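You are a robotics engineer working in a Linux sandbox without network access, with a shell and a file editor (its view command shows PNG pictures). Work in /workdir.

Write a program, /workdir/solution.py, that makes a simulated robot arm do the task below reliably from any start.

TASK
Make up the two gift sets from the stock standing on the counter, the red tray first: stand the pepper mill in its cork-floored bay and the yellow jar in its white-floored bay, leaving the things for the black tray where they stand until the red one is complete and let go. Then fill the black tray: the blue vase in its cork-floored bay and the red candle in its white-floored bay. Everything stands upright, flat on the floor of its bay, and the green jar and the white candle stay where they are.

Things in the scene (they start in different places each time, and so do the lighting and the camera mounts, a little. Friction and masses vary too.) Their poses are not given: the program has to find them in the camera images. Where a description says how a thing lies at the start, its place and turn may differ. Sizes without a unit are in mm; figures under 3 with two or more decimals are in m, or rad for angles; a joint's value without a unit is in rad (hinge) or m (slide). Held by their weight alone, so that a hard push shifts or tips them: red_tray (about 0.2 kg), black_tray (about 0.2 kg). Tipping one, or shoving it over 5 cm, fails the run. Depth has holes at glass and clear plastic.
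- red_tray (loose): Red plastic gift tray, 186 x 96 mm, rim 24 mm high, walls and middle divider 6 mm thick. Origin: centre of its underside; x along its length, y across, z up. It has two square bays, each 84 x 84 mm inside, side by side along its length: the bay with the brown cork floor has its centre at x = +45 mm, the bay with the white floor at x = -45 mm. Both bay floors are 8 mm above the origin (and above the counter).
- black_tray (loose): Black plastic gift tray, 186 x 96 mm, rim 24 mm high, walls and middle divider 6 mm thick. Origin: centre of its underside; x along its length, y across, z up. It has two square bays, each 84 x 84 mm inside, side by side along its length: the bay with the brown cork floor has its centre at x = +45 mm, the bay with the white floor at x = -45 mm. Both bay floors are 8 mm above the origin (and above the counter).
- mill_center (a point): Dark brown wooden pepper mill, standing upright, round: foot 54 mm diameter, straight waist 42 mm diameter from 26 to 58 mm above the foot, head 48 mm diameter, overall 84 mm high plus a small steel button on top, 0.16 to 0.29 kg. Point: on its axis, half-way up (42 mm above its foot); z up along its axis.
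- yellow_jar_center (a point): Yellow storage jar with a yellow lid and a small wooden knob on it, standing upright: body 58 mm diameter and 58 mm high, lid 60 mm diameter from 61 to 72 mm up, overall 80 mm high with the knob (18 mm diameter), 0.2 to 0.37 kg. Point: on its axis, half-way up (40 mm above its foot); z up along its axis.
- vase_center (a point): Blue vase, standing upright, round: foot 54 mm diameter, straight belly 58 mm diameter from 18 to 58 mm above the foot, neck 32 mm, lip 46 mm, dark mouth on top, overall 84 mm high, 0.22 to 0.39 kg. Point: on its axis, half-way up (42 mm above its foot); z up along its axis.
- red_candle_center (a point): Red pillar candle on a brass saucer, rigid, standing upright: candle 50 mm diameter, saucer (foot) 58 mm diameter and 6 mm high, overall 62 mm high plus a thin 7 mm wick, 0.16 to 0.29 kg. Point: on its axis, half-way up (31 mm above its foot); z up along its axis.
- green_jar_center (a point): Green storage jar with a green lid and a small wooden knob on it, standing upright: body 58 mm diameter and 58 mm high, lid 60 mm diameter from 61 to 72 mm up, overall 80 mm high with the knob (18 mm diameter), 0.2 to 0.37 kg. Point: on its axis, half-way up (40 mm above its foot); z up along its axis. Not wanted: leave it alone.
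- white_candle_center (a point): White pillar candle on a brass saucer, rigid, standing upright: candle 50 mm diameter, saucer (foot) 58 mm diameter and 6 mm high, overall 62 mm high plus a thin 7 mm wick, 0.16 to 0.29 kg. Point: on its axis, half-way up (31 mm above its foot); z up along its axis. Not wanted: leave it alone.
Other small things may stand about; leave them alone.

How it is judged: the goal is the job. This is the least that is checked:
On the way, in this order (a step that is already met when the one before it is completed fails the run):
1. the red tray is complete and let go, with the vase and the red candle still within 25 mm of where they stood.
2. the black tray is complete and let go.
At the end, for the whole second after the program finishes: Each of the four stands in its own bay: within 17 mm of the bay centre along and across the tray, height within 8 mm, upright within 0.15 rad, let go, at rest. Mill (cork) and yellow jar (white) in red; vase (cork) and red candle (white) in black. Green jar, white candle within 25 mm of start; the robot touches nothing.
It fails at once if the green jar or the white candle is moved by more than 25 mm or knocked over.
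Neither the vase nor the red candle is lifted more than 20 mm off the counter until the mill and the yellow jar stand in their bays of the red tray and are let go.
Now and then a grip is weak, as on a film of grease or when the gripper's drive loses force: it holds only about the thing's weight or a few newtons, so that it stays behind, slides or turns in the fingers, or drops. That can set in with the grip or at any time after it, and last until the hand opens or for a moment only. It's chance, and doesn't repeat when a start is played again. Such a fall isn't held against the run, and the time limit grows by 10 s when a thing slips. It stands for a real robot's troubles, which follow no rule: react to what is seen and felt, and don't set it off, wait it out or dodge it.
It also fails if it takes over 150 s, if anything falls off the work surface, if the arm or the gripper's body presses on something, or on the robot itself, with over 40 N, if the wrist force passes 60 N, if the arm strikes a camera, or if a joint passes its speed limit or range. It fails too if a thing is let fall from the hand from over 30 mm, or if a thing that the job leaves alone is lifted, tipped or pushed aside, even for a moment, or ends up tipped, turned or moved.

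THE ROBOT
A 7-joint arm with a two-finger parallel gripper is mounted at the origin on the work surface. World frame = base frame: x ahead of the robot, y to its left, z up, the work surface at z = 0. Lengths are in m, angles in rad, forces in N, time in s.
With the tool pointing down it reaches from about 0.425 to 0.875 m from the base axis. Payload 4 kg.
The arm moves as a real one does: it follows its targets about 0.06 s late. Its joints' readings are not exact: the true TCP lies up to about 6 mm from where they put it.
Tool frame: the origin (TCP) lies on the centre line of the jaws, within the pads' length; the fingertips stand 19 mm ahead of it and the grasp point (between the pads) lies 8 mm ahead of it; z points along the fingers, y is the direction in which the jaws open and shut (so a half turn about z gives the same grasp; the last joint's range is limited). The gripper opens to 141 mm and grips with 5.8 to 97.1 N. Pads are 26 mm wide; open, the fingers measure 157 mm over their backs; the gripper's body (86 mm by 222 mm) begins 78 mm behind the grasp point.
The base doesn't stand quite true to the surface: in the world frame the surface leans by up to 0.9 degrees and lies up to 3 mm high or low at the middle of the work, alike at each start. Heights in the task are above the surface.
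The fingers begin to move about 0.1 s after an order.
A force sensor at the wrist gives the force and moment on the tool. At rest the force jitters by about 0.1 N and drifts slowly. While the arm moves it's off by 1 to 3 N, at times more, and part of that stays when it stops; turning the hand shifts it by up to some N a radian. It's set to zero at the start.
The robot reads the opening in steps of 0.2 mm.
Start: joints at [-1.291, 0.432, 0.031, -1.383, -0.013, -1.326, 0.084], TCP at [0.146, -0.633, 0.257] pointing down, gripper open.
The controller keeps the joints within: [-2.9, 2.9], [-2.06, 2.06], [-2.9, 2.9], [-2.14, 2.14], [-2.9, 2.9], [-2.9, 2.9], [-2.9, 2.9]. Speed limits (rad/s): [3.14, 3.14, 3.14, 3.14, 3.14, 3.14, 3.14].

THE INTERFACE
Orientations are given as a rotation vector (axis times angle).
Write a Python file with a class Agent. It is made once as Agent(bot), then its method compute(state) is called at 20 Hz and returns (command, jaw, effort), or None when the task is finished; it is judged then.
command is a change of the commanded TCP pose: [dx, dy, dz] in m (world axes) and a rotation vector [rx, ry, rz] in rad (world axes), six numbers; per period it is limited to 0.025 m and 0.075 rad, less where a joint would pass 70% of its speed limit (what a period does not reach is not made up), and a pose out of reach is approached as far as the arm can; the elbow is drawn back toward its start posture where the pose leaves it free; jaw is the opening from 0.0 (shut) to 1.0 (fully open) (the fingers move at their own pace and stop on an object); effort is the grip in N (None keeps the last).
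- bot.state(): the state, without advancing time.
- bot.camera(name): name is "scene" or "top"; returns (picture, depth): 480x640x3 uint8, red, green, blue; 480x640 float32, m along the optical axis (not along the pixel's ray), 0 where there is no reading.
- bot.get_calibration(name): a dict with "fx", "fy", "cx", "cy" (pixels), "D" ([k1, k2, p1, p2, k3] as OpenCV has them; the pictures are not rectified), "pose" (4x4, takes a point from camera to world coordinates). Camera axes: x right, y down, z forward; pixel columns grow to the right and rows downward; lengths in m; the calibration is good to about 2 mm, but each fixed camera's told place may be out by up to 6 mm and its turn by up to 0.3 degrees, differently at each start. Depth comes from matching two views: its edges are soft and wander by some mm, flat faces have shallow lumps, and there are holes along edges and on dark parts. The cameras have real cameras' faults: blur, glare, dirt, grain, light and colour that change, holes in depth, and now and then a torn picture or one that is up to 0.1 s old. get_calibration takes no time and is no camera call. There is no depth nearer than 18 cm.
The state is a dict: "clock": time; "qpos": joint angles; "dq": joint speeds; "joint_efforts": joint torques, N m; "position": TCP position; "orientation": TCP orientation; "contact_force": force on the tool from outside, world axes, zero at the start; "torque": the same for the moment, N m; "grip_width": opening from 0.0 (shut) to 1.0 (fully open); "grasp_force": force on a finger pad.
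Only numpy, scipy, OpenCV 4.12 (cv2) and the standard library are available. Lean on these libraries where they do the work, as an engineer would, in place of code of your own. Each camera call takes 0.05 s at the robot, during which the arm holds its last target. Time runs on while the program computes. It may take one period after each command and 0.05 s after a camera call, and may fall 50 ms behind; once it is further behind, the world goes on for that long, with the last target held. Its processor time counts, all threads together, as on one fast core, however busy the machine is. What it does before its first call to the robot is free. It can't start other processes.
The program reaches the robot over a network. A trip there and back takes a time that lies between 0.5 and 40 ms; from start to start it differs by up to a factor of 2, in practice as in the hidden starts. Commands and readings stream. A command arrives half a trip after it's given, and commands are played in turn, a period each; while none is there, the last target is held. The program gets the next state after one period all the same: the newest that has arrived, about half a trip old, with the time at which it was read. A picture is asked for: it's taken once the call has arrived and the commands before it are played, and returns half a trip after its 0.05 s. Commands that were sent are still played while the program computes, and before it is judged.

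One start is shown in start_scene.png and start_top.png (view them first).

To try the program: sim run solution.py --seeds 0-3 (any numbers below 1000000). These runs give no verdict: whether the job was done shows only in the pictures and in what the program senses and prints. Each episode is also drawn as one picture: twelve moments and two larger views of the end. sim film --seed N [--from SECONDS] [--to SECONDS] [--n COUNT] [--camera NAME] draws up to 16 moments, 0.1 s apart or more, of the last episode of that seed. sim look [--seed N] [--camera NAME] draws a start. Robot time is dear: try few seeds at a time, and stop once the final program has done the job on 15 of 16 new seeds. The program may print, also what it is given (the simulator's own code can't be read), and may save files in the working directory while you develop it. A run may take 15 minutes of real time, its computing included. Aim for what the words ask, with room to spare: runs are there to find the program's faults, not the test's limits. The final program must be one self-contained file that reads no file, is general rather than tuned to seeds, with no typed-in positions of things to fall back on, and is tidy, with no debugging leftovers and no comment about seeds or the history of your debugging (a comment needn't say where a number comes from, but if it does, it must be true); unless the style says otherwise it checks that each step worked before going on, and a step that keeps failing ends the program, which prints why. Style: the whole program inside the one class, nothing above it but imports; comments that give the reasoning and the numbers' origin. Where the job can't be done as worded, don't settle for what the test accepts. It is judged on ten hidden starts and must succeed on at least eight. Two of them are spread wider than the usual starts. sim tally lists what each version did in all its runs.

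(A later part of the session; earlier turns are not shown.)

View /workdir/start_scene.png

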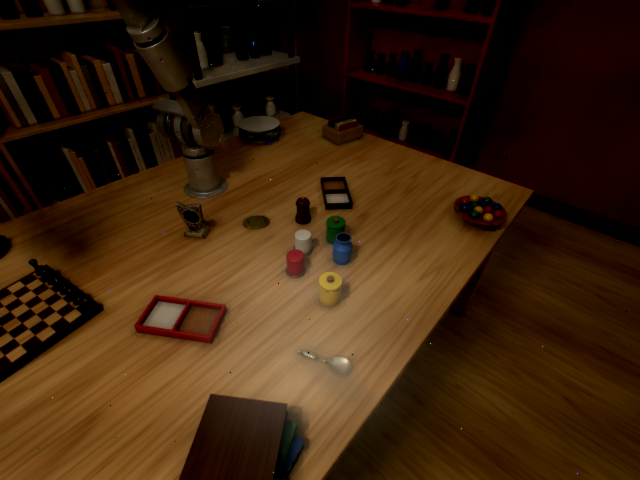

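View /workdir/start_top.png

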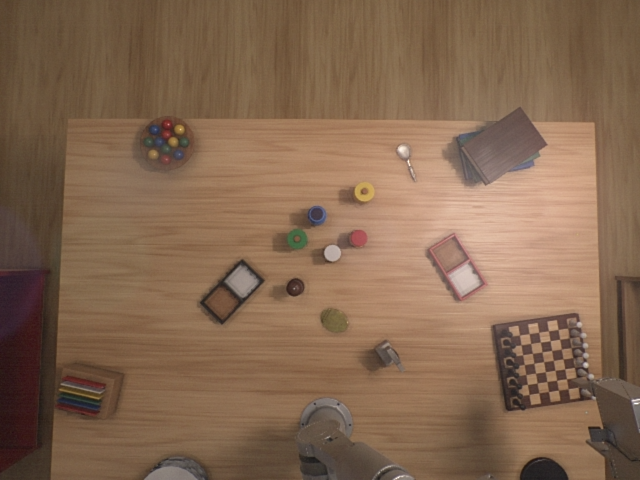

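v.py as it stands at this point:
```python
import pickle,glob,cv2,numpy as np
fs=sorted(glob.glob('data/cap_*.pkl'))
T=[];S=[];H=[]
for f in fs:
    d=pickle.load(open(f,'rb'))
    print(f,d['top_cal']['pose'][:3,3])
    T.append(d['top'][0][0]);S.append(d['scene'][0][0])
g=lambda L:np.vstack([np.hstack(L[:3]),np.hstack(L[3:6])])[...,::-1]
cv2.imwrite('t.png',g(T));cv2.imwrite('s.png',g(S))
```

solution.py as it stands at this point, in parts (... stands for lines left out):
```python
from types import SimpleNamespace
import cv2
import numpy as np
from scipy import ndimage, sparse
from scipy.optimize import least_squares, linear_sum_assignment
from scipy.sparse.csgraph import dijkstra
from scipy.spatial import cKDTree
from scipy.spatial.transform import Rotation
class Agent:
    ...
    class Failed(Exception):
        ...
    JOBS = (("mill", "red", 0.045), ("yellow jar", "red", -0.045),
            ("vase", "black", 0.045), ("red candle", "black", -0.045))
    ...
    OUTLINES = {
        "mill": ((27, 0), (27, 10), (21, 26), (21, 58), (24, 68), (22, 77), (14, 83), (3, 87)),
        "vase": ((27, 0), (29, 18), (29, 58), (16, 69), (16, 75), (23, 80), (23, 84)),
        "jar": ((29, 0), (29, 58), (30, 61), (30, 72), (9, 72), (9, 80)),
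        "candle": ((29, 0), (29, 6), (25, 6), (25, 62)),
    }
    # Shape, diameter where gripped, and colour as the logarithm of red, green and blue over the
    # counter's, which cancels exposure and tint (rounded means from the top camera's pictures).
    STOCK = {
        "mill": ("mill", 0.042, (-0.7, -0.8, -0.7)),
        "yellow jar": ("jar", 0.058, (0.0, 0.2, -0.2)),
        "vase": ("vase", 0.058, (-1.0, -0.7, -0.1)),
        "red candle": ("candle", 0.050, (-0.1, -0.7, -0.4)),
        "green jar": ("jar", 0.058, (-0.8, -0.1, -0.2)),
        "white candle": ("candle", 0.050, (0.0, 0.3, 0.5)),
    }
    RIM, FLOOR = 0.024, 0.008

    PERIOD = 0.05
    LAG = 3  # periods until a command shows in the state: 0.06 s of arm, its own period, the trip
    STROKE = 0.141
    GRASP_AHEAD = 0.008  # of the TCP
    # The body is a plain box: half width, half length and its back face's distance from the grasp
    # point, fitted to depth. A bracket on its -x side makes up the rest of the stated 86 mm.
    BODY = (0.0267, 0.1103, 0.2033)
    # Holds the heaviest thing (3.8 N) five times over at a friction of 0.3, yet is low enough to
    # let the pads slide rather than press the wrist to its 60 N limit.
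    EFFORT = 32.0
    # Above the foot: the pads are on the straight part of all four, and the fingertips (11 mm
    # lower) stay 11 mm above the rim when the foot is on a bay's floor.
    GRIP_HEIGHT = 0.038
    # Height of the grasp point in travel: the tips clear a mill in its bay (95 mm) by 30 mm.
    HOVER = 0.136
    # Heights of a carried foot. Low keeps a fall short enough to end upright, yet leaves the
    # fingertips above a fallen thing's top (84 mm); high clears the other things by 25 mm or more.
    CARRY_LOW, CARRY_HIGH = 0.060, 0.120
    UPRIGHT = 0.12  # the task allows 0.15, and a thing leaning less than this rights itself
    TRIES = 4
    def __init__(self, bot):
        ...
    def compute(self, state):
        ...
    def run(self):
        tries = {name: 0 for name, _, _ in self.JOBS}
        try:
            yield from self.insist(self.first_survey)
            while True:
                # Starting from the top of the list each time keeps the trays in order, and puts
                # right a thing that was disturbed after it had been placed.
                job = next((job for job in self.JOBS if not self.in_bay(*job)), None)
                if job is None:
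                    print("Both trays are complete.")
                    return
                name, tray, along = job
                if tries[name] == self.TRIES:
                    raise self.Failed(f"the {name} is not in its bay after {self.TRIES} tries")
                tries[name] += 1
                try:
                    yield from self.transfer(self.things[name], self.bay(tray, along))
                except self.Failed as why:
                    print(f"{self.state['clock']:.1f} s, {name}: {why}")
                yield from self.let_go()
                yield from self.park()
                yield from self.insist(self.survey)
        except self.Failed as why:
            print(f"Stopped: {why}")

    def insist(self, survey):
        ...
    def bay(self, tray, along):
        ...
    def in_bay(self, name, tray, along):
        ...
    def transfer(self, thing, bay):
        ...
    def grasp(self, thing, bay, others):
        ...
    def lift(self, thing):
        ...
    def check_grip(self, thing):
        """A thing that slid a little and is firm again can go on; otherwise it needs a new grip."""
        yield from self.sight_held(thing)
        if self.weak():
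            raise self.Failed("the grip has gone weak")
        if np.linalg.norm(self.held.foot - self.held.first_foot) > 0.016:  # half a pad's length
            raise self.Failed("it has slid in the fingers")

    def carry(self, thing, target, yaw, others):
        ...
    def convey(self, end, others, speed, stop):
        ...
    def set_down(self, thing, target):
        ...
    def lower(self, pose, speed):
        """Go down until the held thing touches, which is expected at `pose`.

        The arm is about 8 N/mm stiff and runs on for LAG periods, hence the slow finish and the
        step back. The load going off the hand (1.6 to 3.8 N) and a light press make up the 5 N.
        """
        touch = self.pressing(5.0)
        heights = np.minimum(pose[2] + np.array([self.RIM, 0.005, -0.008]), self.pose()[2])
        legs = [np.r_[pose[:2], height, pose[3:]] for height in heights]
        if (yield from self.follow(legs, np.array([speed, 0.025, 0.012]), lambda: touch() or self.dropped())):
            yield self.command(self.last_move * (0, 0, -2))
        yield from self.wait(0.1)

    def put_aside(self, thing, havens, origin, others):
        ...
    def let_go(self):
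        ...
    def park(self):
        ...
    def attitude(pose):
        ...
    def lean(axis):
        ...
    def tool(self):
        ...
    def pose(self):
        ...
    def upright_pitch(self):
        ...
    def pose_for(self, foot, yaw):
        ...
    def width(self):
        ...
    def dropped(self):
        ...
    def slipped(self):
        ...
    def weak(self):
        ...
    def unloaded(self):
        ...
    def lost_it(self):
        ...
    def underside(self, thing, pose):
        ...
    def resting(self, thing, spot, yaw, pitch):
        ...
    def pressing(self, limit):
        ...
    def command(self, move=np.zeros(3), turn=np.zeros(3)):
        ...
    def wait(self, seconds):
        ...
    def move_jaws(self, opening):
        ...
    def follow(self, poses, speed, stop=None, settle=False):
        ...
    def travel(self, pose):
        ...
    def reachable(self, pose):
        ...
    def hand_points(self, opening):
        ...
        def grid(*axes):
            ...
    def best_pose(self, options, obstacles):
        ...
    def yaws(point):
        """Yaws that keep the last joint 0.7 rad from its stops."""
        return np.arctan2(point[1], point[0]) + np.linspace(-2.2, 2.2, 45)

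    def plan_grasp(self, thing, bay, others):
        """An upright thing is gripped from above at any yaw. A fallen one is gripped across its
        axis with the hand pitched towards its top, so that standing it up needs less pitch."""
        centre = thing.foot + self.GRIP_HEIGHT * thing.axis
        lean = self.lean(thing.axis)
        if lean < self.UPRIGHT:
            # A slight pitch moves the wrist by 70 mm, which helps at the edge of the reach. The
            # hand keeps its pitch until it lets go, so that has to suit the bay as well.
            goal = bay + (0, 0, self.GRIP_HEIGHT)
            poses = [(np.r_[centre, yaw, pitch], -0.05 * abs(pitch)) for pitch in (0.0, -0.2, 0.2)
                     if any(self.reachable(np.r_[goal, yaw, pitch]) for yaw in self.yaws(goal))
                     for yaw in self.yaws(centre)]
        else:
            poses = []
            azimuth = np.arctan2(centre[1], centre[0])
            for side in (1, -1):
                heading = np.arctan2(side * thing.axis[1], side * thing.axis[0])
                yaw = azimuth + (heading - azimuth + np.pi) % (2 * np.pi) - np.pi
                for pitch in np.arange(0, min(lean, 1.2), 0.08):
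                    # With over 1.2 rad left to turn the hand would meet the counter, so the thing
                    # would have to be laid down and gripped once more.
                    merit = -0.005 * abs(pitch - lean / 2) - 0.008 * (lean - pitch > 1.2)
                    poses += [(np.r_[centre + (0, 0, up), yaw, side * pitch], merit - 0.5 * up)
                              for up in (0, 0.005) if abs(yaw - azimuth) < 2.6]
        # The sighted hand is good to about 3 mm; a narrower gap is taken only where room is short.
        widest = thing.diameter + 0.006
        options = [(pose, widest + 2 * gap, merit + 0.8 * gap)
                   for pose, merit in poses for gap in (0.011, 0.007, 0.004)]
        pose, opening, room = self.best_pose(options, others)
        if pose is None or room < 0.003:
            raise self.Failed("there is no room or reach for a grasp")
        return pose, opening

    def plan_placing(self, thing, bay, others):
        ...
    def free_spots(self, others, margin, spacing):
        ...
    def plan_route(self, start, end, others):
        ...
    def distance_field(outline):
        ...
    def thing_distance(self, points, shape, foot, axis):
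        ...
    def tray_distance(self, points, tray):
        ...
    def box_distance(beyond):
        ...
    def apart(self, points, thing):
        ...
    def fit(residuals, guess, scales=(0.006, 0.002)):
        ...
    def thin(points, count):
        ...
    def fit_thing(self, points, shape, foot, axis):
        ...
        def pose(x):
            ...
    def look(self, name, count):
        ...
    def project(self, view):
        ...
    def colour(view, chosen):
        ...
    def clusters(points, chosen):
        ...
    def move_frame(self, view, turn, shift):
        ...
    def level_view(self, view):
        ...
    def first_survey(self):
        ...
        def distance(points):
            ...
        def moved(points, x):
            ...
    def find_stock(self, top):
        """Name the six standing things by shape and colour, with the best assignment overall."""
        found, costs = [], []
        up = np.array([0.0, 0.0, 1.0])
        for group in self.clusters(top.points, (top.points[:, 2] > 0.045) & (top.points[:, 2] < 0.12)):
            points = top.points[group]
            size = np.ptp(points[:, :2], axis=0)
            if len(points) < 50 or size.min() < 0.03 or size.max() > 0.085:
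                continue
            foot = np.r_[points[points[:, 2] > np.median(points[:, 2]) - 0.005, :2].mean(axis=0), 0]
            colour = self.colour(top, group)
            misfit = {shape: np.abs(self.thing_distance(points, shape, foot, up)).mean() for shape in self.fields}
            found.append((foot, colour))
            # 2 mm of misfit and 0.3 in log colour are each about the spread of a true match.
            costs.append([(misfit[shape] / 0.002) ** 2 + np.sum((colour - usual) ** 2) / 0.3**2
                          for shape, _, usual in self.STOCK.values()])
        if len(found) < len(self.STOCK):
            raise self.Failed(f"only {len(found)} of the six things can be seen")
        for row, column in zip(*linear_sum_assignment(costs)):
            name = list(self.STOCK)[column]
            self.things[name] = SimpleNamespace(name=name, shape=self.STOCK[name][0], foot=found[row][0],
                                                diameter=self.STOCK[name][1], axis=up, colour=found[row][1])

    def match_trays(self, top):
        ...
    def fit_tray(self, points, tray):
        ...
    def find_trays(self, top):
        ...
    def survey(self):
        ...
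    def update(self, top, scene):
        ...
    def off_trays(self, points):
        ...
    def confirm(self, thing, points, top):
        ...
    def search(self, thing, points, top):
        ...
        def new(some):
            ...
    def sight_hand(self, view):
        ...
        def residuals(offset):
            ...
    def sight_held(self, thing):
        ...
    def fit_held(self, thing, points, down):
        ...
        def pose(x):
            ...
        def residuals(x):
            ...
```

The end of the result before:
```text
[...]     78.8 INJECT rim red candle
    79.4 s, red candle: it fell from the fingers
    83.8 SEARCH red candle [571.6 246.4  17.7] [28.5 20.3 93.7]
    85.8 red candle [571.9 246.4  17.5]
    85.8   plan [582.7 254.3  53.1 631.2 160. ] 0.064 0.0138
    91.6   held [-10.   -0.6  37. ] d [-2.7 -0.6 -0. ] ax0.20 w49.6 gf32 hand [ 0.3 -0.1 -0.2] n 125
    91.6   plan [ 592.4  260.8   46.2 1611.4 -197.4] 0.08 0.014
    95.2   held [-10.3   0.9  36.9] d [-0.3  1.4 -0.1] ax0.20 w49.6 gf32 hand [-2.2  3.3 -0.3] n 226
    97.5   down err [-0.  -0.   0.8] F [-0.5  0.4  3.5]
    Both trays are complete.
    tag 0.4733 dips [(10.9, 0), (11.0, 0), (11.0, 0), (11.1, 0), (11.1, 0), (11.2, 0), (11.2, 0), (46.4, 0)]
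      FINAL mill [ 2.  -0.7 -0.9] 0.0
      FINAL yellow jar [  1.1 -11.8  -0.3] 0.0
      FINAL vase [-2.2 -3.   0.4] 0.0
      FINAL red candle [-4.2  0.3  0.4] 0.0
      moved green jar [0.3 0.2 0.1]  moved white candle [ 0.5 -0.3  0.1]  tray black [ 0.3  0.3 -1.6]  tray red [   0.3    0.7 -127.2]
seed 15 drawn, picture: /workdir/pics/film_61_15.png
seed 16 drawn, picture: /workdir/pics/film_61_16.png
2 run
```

```bash
cd /workdir; python3 - <<'E'
s=open('solution.py').read()
def rep(a,b):
    global s
    assert s.count(a)>=1,a
    s=s.replace(a,b)
rep('''                    poses += [(np.r_[centre + (0, 0, up), yaw, side * pitch], merit - 0.5 * up)
                              for up in (0, 0.005) if abs(yaw - azimuth) < 2.6]
''','''                    # A shallower grip lets the fingertips clear a rim that the thing lies against;
                    # their lowest corner has to stay 4 mm below its axis.
                    spare = 0.011 * np.cos(pitch) + 0.013 * np.sin(pitch) - 0.004
                    poses += [(np.r_[centre + (0, 0, up), yaw, side * pitch], merit - 0.5 * up)
                              for up in (0, spare / 2, spare) if abs(yaw - azimuth) < 2.6]
''')
rep("[self.RIM, 0.005, -0.008]","[self.RIM, 0.005, -0.005]")
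rep("(0.0, 0.2, -0.2))","(0.1, 0.2, -0.2))");rep("(-0.1, -0.7, -0.4))","(0.0, -0.7, -0.4))");rep("(-0.8, -0.1, -0.2))","(-0.8, -0.1, -0.3))");rep("(0.0, 0.3, 0.5))","(0.1, 0.3, 0.5))")
rep('''    # Holds the heaviest thing (3.8 N) five times over at a friction of 0.3, yet is low enough to
    # let the pads slide rather than press the wrist to its 60 N limit.''','''    # Holds the heaviest thing (3.8 N) five times over at a friction of 0.3. More would only let
    # a thing that meets something press harder on the wrist before the pads slide.''')
rep("# Above the foot: the pads are on the straight part of all four, and the fingertips (11 mm","# Above the foot: this is on the straight part of all four things, and the fingertips (11 mm")
rep("> 0.016:  # half a pad's length","> 0.016:  # the tips near a candle's top")
rep("> 0.016:  # the tips near a candle's top","> 0.016:  # half of the hold on a candle")
rep("# 2 mm of misfit and 0.3 in log colour are each about the spread of a true match.","# Misfit counts in units of the depth noise, colour in units of its spread with the light.")
rep("keep the last joint 0.7 rad from","keep the last joint about 0.7 rad from")
rep('''                    print("Both trays are complete.")
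''','''                    worst = max(np.linalg.norm(self.things[name].foot - self.bay(*bay)) for name, *bay in self.JOBS)
                    print(f"Both trays are complete; nothing is over {1000 * worst:.0f} mm from its bay's centre.")
''')
open('solution.py','w').write(s)
E
cat > e.py <<'E'
import pickle,glob,numpy as np
from solution import Agent
class Bot:
    def __init__(s,d): s.d=d;s.i=0
    def get_calibration(s,n): return s.d[n+'_cal']
    def camera(s,n): s.i+=1; return s.d[n][s.i%len(s.d[n])]
d=pickle.load(open(sorted(glob.glob('data/cap_*'))[0],'rb'));a=Agent(Bot(d));a.state=d['st'];a.first_survey()
E=np.zeros((0,3));t=a.things['mill']
print(a.off_trays(E).shape,a.apart(E,t).shape,a.fit_tray(E,a.trays['red']),a.best_pose([],a.obstacles),a.clusters(E,np.zeros(0,bool)))
v=a.look('scene',3);v.points=E;v.sure=np.zeros(0,bool);a.sight_hand(v)
E
python3 e.py; awk 'length>115{print FILENAME": "FNR": "length}' solution.py; cat solution.py | sed -n 1,470p
```

```text
(0, 3) (0,) None (None, None, 0.0) []
solution.py: 106: 116
solution.py: 846: 116
solution.py: 898: 116
from types import SimpleNamespace

import cv2
import numpy as np
from scipy import ndimage, sparse
from scipy.optimize import least_squares, linear_sum_assignment
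from scipy.sparse.csgraph import dijkstra
from scipy.spatial import cKDTree
from scipy.spatial.transform import Rotation


class Agent:
    """Fills the two gift trays: survey, move the first thing that is not in its bay, repeat.

    The told camera poses and the joint readings can together be out by more than the 13 mm of
    play in a bay, so all is measured in one "counter frame": the scene camera's, levelled so that
    the counter is z = 0. The top camera is tied to it by the things both cameras see, and the arm
    by sighting the gripper's body before each grasp and each placing.

    A hand pose is (x, y, z, yaw, pitch) of the grasp point; the jaws always close horizontally.
    The steps are generators that yield one command per period. Units are m, rad, N and s.
    """

    class Failed(Exception):
        """A step did not work; the text says why."""

    # In the order of the task: thing, tray, and the bay's x in the tray (cork +, white -).
    JOBS = (("mill", "red", 0.045), ("yellow jar", "red", -0.045),
            ("vase", "black", 0.045), ("red candle", "black", -0.045))

    # Outlines (radius, height) in mm: the task's sizes, with the curves between read off depth.
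    OUTLINES = {
        "mill": ((27, 0), (27, 10), (21, 26), (21, 58), (24, 68), (22, 77), (14, 83), (3, 87)),
        "vase": ((27, 0), (29, 18), (29, 58), (16, 69), (16, 75), (23, 80), (23, 84)),
        "jar": ((29, 0), (29, 58), (30, 61), (30, 72), (9, 72), (9, 80)),
        "candle": ((29, 0), (29, 6), (25, 6), (25, 62)),
    }
    # Shape, diameter where gripped, and colour as the logarithm of red, green and blue over the
    # counter's, which cancels exposure and tint (rounded means from the top camera's pictures).
    STOCK = {
        "mill": ("mill", 0.042, (-0.7, -0.8, -0.7)),
        "yellow jar": ("jar", 0.058, (0.1, 0.2, -0.2)),
        "vase": ("vase", 0.058, (-1.0, -0.7, -0.1)),
        "red candle": ("candle", 0.050, (0.0, -0.7, -0.4)),
        "green jar": ("jar", 0.058, (-0.8, -0.1, -0.3)),
        "white candle": ("candle", 0.050, (0.1, 0.3, 0.5)),
    }
    RIM, FLOOR = 0.024, 0.008

    PERIOD = 0.05
    LAG = 3  # periods until a command shows in the state: 0.06 s of arm, its own period, the trip
    STROKE = 0.141
    GRASP_AHEAD = 0.008  # of the TCP
    # The body is a plain box: half width, half length and its back face's distance from the grasp
    # point, fitted to depth. A bracket on its -x side makes up the rest of the stated 86 mm.
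    BODY = (0.0267, 0.1103, 0.2033)
    # Holds the heaviest thing (3.8 N) five times over at a friction of 0.3. More would only let
    # a thing that meets something press harder on the wrist before the pads slide.
    EFFORT = 32.0
    # Above the foot: this is on the straight part of all four things, and the fingertips (11 mm
    # lower) stay 11 mm above the rim when the foot is on a bay's floor.
    GRIP_HEIGHT = 0.038
    # Height of the grasp point in travel: the tips clear a mill in its bay (95 mm) by 30 mm.
    HOVER = 0.136
    # Heights of a carried foot. Low keeps a fall short enough to end upright, yet leaves the
    # fingertips above a fallen thing's top (84 mm); high clears the other things by 25 mm or more.
    CARRY_LOW, CARRY_HIGH = 0.060, 0.120
    UPRIGHT = 0.12  # the task allows 0.15, and a thing leaning less than this rights itself
    TRIES = 4

    def __init__(self, bot):
        self.bot = bot
        self.fields = {shape: self.distance_field(line) for shape, line in self.OUTLINES.items()}
        self.rays, self.frames = {}, {}
        pixels = np.dstack(np.meshgrid(np.arange(640.0), np.arange(480.0))).reshape(-1, 1, 2)
        for name in ("top", "scene"):
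            cal = bot.get_calibration(name)
            matrix = np.array([[cal["fx"], 0, cal["cx"]], [0, cal["fy"], cal["cy"]], [0, 0, 1]])
            flat = cv2.undistortPoints(pixels, matrix, np.asarray(cal["D"], float)).reshape(-1, 2)
            self.rays[name] = np.c_[flat, np.ones(len(flat))]
            self.frames[name] = np.array(cal["pose"], float)
        self.level, self.shift = Rotation.identity(), np.zeros(3)  # joint readings to counter frame
        self.sighted = False
        self.things, self.trays = {}, {}
        self.clutter = self.obstacles = self.state = None
        self.opening = self.STROKE
        self.held = None
        self.last_move = np.zeros(3)
        self.steps = self.run()

    def compute(self, state):
        self.state = state
        return next(self.steps, None)

    # ---------------------------------------------------------------- the job

    def run(self):
        tries = {name: 0 for name, _, _ in self.JOBS}
        try:
            yield from self.insist(self.first_survey)
            while True:
                # Starting from the top of the list each time keeps the trays in order, and puts
                # right a thing that was disturbed after it had been placed.
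                job = next((job for job in self.JOBS if not self.in_bay(*job)), None)
                if job is None:
                    worst = max(np.linalg.norm(self.things[name].foot - self.bay(*bay)) for name, *bay in self.JOBS)
                    print(f"Both trays are complete; nothing is over {1000 * worst:.0f} mm from its bay's centre.")
                    return
                name, tray, along = job
                if tries[name] == self.TRIES:
                    raise self.Failed(f"the {name} is not in its bay after {self.TRIES} tries")
                tries[name] += 1
                try:
                    yield from self.transfer(self.things[name], self.bay(tray, along))
                except self.Failed as why:
                    print(f"{self.state['clock']:.1f} s, {name}: {why}")
                yield from self.let_go()
                yield from self.park()
                yield from self.insist(self.survey)
        except self.Failed as why:
            print(f"Stopped: {why}")

    def insist(self, survey):
        """Repeat a survey that fails: a picture may be spoilt or a fallen thing still rolling."""
        for left in reversed(range(10)):
            try:
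                survey()
                break
            except self.Failed:
                if not left:
                    raise
                yield from self.wait(0.5)
        yield from self.wait(0.1)  # the state is stale after so much computing

    def bay(self, tray, along):
        x, y, angle = self.trays[tray]
        return np.array([x + along * np.cos(angle), y + along * np.sin(angle), self.FLOOR])

    def in_bay(self, name, tray, along):
        """The walls keep a foot on the floor within 15 mm of the centre; one on a rim is higher."""
        thing = self.things[name]
        off = Rotation.from_euler("z", -self.trays[tray][2]).apply(thing.foot - self.bay(tray, along))
        return np.all(np.abs(off) < (0.016, 0.016, 0.006)) and self.lean(thing.axis) < self.UPRIGHT

    def transfer(self, thing, bay):
        """Move a thing to its bay. However this ends, it is then safe to open the hand."""
        others = self.obstacles[self.apart(self.obstacles, thing)]
        yield from self.grasp(thing, bay, others)
        origin, havens = self.pose(), [bay]
        try:
            yield from self.lift(thing)
            target, yaw = self.plan_placing(thing, bay, others)
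            yield from self.carry(thing, target, yaw, others)
            havens = []  # if setting it down fails, the bay is no place to rest it either
            yield from self.set_down(thing, target)
        except self.Failed:
            if not self.lost_it():
                yield from self.put_aside(thing, havens, origin, others)
            raise

    def grasp(self, thing, bay, others):
        pose, opening = self.plan_grasp(thing, bay, others)
        self.opening = opening
        hover = np.r_[pose[:2], self.HOVER, pose[3:]]
        yield from self.travel(hover)
        yield from self.wait(0.15)
        self.sight_hand(self.look("scene", 3))
        if not self.sighted:
            raise self.Failed("the gripper cannot be made out in the scene camera")
        yield from self.wait(0.05)
        yield from self.follow([hover], 0.02, settle=True)
        if np.linalg.norm(self.pose()[:3] - hover[:3]) > 0.008:
            raise self.Failed("the arm does not reach the grasp")
        empty = self.state["contact_force"][2]
        # 8 N is well beyond the 1 to 3 N that moving puts on the sensor.
        if (yield from self.follow([pose], 0.12, self.pressing(8.0))):
            raise self.Failed("the fingers met something on the way down")
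        for _ in range(self.TRIES):
            yield from self.move_jaws(0.0)
            if not self.weak():
                break
            print(f"{self.state['clock']:.1f} s, {thing.name}: the grip is weak; gripping again")
            yield from self.move_jaws(opening)
        if abs(self.width() - thing.diameter) > 0.009 or self.weak():
            raise self.Failed(f"no firm grip, with the jaws at {1000 * self.width():.0f} mm")
        tool = self.attitude(self.pose()).inv()
        foot = tool.apply(thing.foot - self.pose()[:3]) * (1, 0, 1)  # the jaws have centred it
        self.held = SimpleNamespace(foot=foot, first_foot=foot, axis=tool.apply(thing.axis),
                                    width=self.width(), empty=empty)

    def lift(self, thing):
        """Raise the thing to a carrying height and see that it came along."""
        height = self.CARRY_LOW if self.lean(thing.axis) < self.UPRIGHT else self.CARRY_HIGH
        rise = max(height - self.underside(thing, self.pose()), 0.02)
        yield from self.follow([self.pose() + (0, 0, rise, 0, 0)], 0.12, self.slipped)
        yield from self.check_grip(thing)

    def check_grip(self, thing):
        """A thing that slid a little and is firm again can go on; otherwise it needs a new grip."""
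        yield from self.sight_held(thing)
        if self.weak():
            raise self.Failed("the grip has gone weak")
        if np.linalg.norm(self.held.foot - self.held.first_foot) > 0.016:  # half of the hold on a candle
            raise self.Failed("it has slid in the fingers")

    def carry(self, thing, target, yaw, others):
        """Bring the thing upright over the target, stopping to look if it slips or catches."""
        for _ in range(self.TRIES):
            end = self.pose_for(np.r_[target[:2], self.CARRY_LOW], yaw)
            if not (yield from self.convey(end, others, 0.25, self.slipped)):
                return
            yield from self.check_grip(thing)
        raise self.Failed("it keeps slipping or catching on the way")

    def convey(self, end, others, speed, stop):
        """Carry round the other things if there is a way, else over them; True if cut short."""
        now = self.pose()
        track, room = self.plan_route(now[:2], end[:2], others)
        # The widest thing has a radius of 30 mm; a steeply pitched hand sticks out further.
        over = room < 0.042 or max(abs(now[4]), abs(end[4])) > 0.3
        route = np.linspace(now, end, len(track))
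        route[:, :2], route[:, 2] = track, max(now[2], end[2] + over * (self.CARRY_HIGH - self.CARRY_LOW))
        bump = self.pressing(10.0)
        for leg, pace in (([route[0]], 0.12), (route, speed), ([end], 0.12)):
            if len(leg) == 1 and abs(leg[0][2] - self.pose()[2]) < 0.008:
                continue
            if (yield from self.follow(leg, pace, lambda: stop() or bump())):
                # Stopping dead would fling a loosely held thing; an obstacle leaves no choice.
                step = self.last_move * (not bump())
                for share in (0.7, 0.4, 0.15):
                    yield self.command(share * step)
                return True
        return False

    def set_down(self, thing, target):
        """Lower the thing until its foot is on the floor at target, by sight and then by touch."""
        for _ in range(self.TRIES):
            yield from self.sight_held(thing)
            pose = self.pose_for(target, self.pose()[3])
            # A foot one rim's height above its floor is still clear of the rim.
            above = np.r_[pose[:2], max(pose[2] + self.RIM, self.pose()[2]), pose[3:]]
            yield from self.follow([above], 0.02, self.dropped, settle=True)
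            yield from self.lower(pose, 0.05)
            if self.lost_it():
                raise self.Failed("it slid out of the fingers while being lowered")
            # A foot that met a rim is 16 mm too high, so half of that tells the two apart.
            # If the stop came early because the thing slid down, the next look shows that.
            if self.pose()[2] - pose[2] < 0.008:
                thing.foot, thing.axis = target.copy(), np.array([0.0, 0.0, 1.0])
                return
            yield from self.follow([self.pose() + (0, 0, 0.01, 0, 0)], 0.05)
            if self.unloaded():
                raise self.Failed("it stays behind when the hand rises")
        raise self.Failed("it keeps meeting something before it reaches the floor")

    def lower(self, pose, speed):
        """Go down until the held thing touches, which is expected at `pose`.

        The arm is about 8 N/mm stiff and runs on for LAG periods, hence the slow finish and the
        step back. The load going off the hand (1.6 to 3.8 N) and a light press make up the 5 N.
        """
        touch = self.pressing(5.0)
        heights = np.minimum(pose[2] + np.array([self.RIM, 0.005, -0.005]), self.pose()[2])
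        legs = [np.r_[pose[:2], height, pose[3:]] for height in heights]
        if (yield from self.follow(legs, np.array([speed, 0.025, 0.012]), lambda: touch() or self.dropped())):
            yield self.command(self.last_move * (0, 0, -2))
        yield from self.wait(0.1)

    def put_aside(self, thing, havens, origin, others):
        """Rest a badly held thing on the nearest of the havens and the bare counter.

        One that is far from upright is laid flat, its top away from the base, which is the way
        of lying that the arm can best pick up again. The last resort is where it was taken.
        """
        now = self.pose()
        pitch = self.upright_pitch()
        spots = self.free_spots(others, 0.05, 0.025)
        if abs(pitch - now[4]) < 0.6:
            attitudes = [(spot, now[3], pitch) for spot in havens + spots]
        else:
            side = np.sign(now[4] - pitch)
            attitudes = [(spot, yaw, pitch + side * np.pi / 2) for spot in spots for yaw in self.yaws(spot)[::4]
                         if side * np.cos(yaw - np.arctan2(spot[1], spot[0])) > 0]
        options = [(self.resting(thing, *attitude), thing.diameter + 0.03,
                    -0.1 * np.linalg.norm(attitude[0][:2] - now[:2])) for attitude in attitudes]
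        pose, _, room = self.best_pose(options, others)
        if room < 0.004:
            pose = origin - (0, 0, min(self.underside(thing, origin), 0), 0, 0)
        if np.linalg.norm(now[:2] - pose[:2]) > 0.01 or np.abs(now[3:] - pose[3:]).max() > 0.1:
            above = pose + (0, 0, self.CARRY_LOW - self.FLOOR, 0, 0)
            yield from self.convey(above, others, 0.12, self.dropped)
        # Slowly throughout, since the thing may hang lower than it was seen to.
        yield from self.lower(pose, 0.03)
        point, turn = self.tool()
        thing.foot, thing.axis = point + turn.apply(self.held.foot), turn.apply(self.held.axis)

    def let_go(self):
        """Open by as little as frees the thing, since neighbours are close, and go straight up."""
        if self.opening == 0.0:
            yield from self.move_jaws(max(self.width() + 0.022, 0.072))
        self.held = None
        pose = self.pose()
        pose[2] = max(pose[2], self.HOVER)
        yield from self.follow([pose], 0.2)

    def park(self):
        """Swing aside, where the arm hides the work from neither camera."""
        side = np.copysign(1.0, self.pose()[1])
        widest = max(side * np.arctan2(tray[1], tray[0]) for tray in self.trays.values())
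        azimuth = side * np.clip(widest + 0.4, 1.1, 1.5)
        yield from self.travel(np.array([0.6 * np.cos(azimuth), 0.6 * np.sin(azimuth), 0.22, azimuth, 0]))

    # ---------------------------------------------------------------- motion and touch

    @staticmethod
    def attitude(pose):
        return Rotation.from_euler("ZYX", [pose[3], pose[4], np.pi])

    @staticmethod
    def lean(axis):
        return np.arccos(np.clip(axis[2], -1, 1))

    def tool(self):
        """The grasp point and the tool's rotation in the counter frame."""
        turn = self.level * Rotation.from_rotvec(self.state["orientation"])
        point = self.level.apply(self.state["position"]) + self.shift
        return point + turn.apply((0, 0, self.GRASP_AHEAD)), turn

    def pose(self):
        """The yaw is unwrapped about the arm's azimuth, so that it follows the last joint."""
        point, turn = self.tool()
        yaw, pitch, _ = turn.as_euler("ZYX")
        azimuth = np.arctan2(point[1], point[0])
        return np.r_[point, azimuth + (yaw - azimuth + np.pi) % (2 * np.pi) - np.pi, pitch]

    def upright_pitch(self):
        """The pitch that has the held thing upright; a slight lean is left to right itself."""
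        pitch = -np.arctan2(self.held.axis[0], -self.held.axis[2])
        return pitch if abs(pitch) > self.UPRIGHT else 0.0

    def pose_for(self, foot, yaw):
        """The hand pose at this yaw that has the held thing upright with its foot at `foot`."""
        pose = np.r_[foot, yaw, self.upright_pitch()]
        pose[:3] -= self.attitude(pose).apply(self.held.foot)
        return pose

    def width(self):
        return self.state["grip_width"] * self.STROKE

    def dropped(self):
        return self.width() < 0.025  # less than the vase's neck, the thinnest part worth holding

    def slipped(self):
        """Sliding brings another diameter between the pads (the jar's lid is 2 mm wider)."""
        return self.weak() or abs(self.width() - self.held.width) > 0.0015

    def weak(self):
        return self.state["grasp_force"] < 0.6 * self.EFFORT

    def unloaded(self):
        """At rest: whether the wrist feels less than half the lightest thing's 1.6 N."""
        return self.held.empty - self.state["contact_force"][2] < 0.8

    def lost_it(self):
        """Fingers without force may not close after a fall, but then the weight is gone too."""
        return self.dropped() or (self.state["grasp_force"] < 0.5 and self.unloaded())

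    def underside(self, thing, pose):
        """The height of the held thing's lowest point with the hand at a pose."""
        turn = self.attitude(pose)
        lean = self.lean(turn.apply(self.held.axis))
        lowest = np.min(np.array(self.OUTLINES[thing.shape]) @ (-np.sin(lean), np.cos(lean))) / 1000
        return pose[2] + turn.apply(self.held.foot)[2] + lowest

    def resting(self, thing, spot, yaw, pitch):
        """The hand pose at which the held thing, however it is turned, rests on a spot."""
        pose = np.r_[spot, yaw, pitch]
        pose[:2] -= self.attitude(pose).apply(self.held.foot + 0.02 * self.held.axis)[:2]
        pose[2] += spot[2] - self.underside(thing, pose)
        return pose

    def pressing(self, limit):
        """A test for a force of `limit` more than now, which leaves out the sensor's drift."""
        rest = np.array(self.state["contact_force"])
        return lambda: np.linalg.norm(self.state["contact_force"] - rest) > limit

    def command(self, move=np.zeros(3), turn=np.zeros(3)):
        self.last_move = move
        back = self.level.inv()
        return np.r_[back.apply(move), back.apply(turn)], self.opening / self.STROKE, self.EFFORT

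    def wait(self, seconds):
        for _ in range(round(seconds / self.PERIOD)):
            yield self.command()

    def move_jaws(self, opening):
        """Order an opening and wait until the fingers, which start 0.1 s late, have stopped."""
        self.opening = opening
        yield from self.wait(0.25)
        widths = []
        while len(widths) < 4 or (np.ptp(widths[-4:]) > 0.0005 and len(widths) < 40):
            widths.append(self.width())
            yield self.command()

    def follow(self, poses, speed, stop=None, settle=False):
        """Go through the poses at a speed (or one per leg); returns whether `stop` cut it short.

        The base joint has backlash worth about 4 mm either way, in which the arm coasts and
        rattles at about 1.5 Hz if it is jerked. So the speed is ramped, and the error is smoothed
        and pulled in at no more than 8 mm/s, which does not feed the rattle: across the path
        while moving and, with `settle`, until the hand is within 2 mm.
        """
        path = np.vstack([self.pose(), poses])
        step = np.diff(path, axis=0)
        # Yaw is held to 1.2 rad/s, under the 1.5 rad/s that the commands allow. Pitch counts
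        # double, since near a straight wrist it spins the wrist joints much faster than the hand.
        cost = np.maximum(np.linalg.norm(step[:, :3], axis=1) / speed, np.abs(step[:, 3:]) @ (1, 2) / 1.2)
        knots = np.r_[0, np.cumsum(cost + 1e-9)]
        ramp = int(np.clip(np.max(speed) / 0.018, 2, 16))  # periods, for an acceleration near 1 m/s^2
        pace = np.convolve(np.ones(int(knots[-1] / self.PERIOD) + 1), np.hanning(ramp + 2)[1:-1])
        share = np.r_[np.zeros(self.LAG), np.cumsum(pace) / pace.sum(), np.ones(self.LAG + 24 * settle)]
        path = np.column_stack([np.interp(share * knots[-1], knots, column) for column in path.T])
        turns = [self.attitude(pose) for pose in path]
        tcp = [pose[:3] - turn.apply((0, 0, self.GRASP_AHEAD)) for pose, turn in zip(path, turns)]
        drift = np.zeros(3)
        for i in range(self.LAG, len(path)):
            if stop and stop():
                return True
            point, turn = self.tool()
            error = path[i - self.LAG, :3] - point
            heading = path[i, :3] - path[i - self.LAG, :3]
            if heading.any():
                error -= heading * (error @ heading) / (heading @ heading)
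            elif i > len(pace) and np.linalg.norm([error, drift], axis=1).max() < 0.002:
                break
            drift += (error - drift) / 6
            pull = drift * min(0.08, 0.0004 / max(np.linalg.norm(drift), 1e-9))
            twist = 0.04 * (turns[i - self.LAG] * turn.inv()).as_rotvec()
            yield self.command(tcp[i] - tcp[i - 1] + pull, (turns[i] * turns[i - 1].inv()).as_rotvec() + twist)
        return False

    def travel(self, pose):
        """Move the empty hand on an arc about the base, which keeps it within reach."""
        now = self.pose()
        route = np.linspace(now, pose, 30)[1:]
        radius = np.linspace(np.hypot(*now[:2]), np.hypot(*pose[:2]), 30)[1:]
        azimuth = np.linspace(np.arctan2(now[1], now[0]), np.arctan2(pose[1], pose[0]), 30)[1:]
        route[:, 0], route[:, 1] = radius * np.cos(azimuth), radius * np.sin(azimuth)
        yield from self.follow(route, 0.45)

    # ---------------------------------------------------------------- planning

    def reachable(self, pose):
        """Whether the elbow-up posture for a pose is well within the joints' ranges.

        Shoulder height, upper arm, forearm and hand were fitted to the joint and TCP readings;
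        the links' small sideways offsets are left to the margins.
        """
        shoulder, upper, fore, hand = 0.243, 0.513, 0.444, 0.351
        turn = self.attitude(pose)
        wrist = pose[:3] - turn.apply((0, 0, hand)) - (0, 0, shoulder)
        span = np.linalg.norm(wrist)
        if not (0.46 < span < 0.93):
            return False
        slope = np.arccos(wrist[2] / span) + np.arccos((span**2 + fore**2 - upper**2) / (2 * span * fore))
        forearm = Rotation.from_euler("ZY", [np.arctan2(wrist[1], wrist[0]), slope])
        roll, bend, spin = (forearm.inv() * turn * Rotation.from_euler("z", np.pi)).as_euler("ZYZ")
        # A straight wrist is singular, and one bent too far brings the body to the forearm.
        return abs(roll) < 2.1 and 0.3 < bend < 2.0 and abs(spin) < 2.5
```

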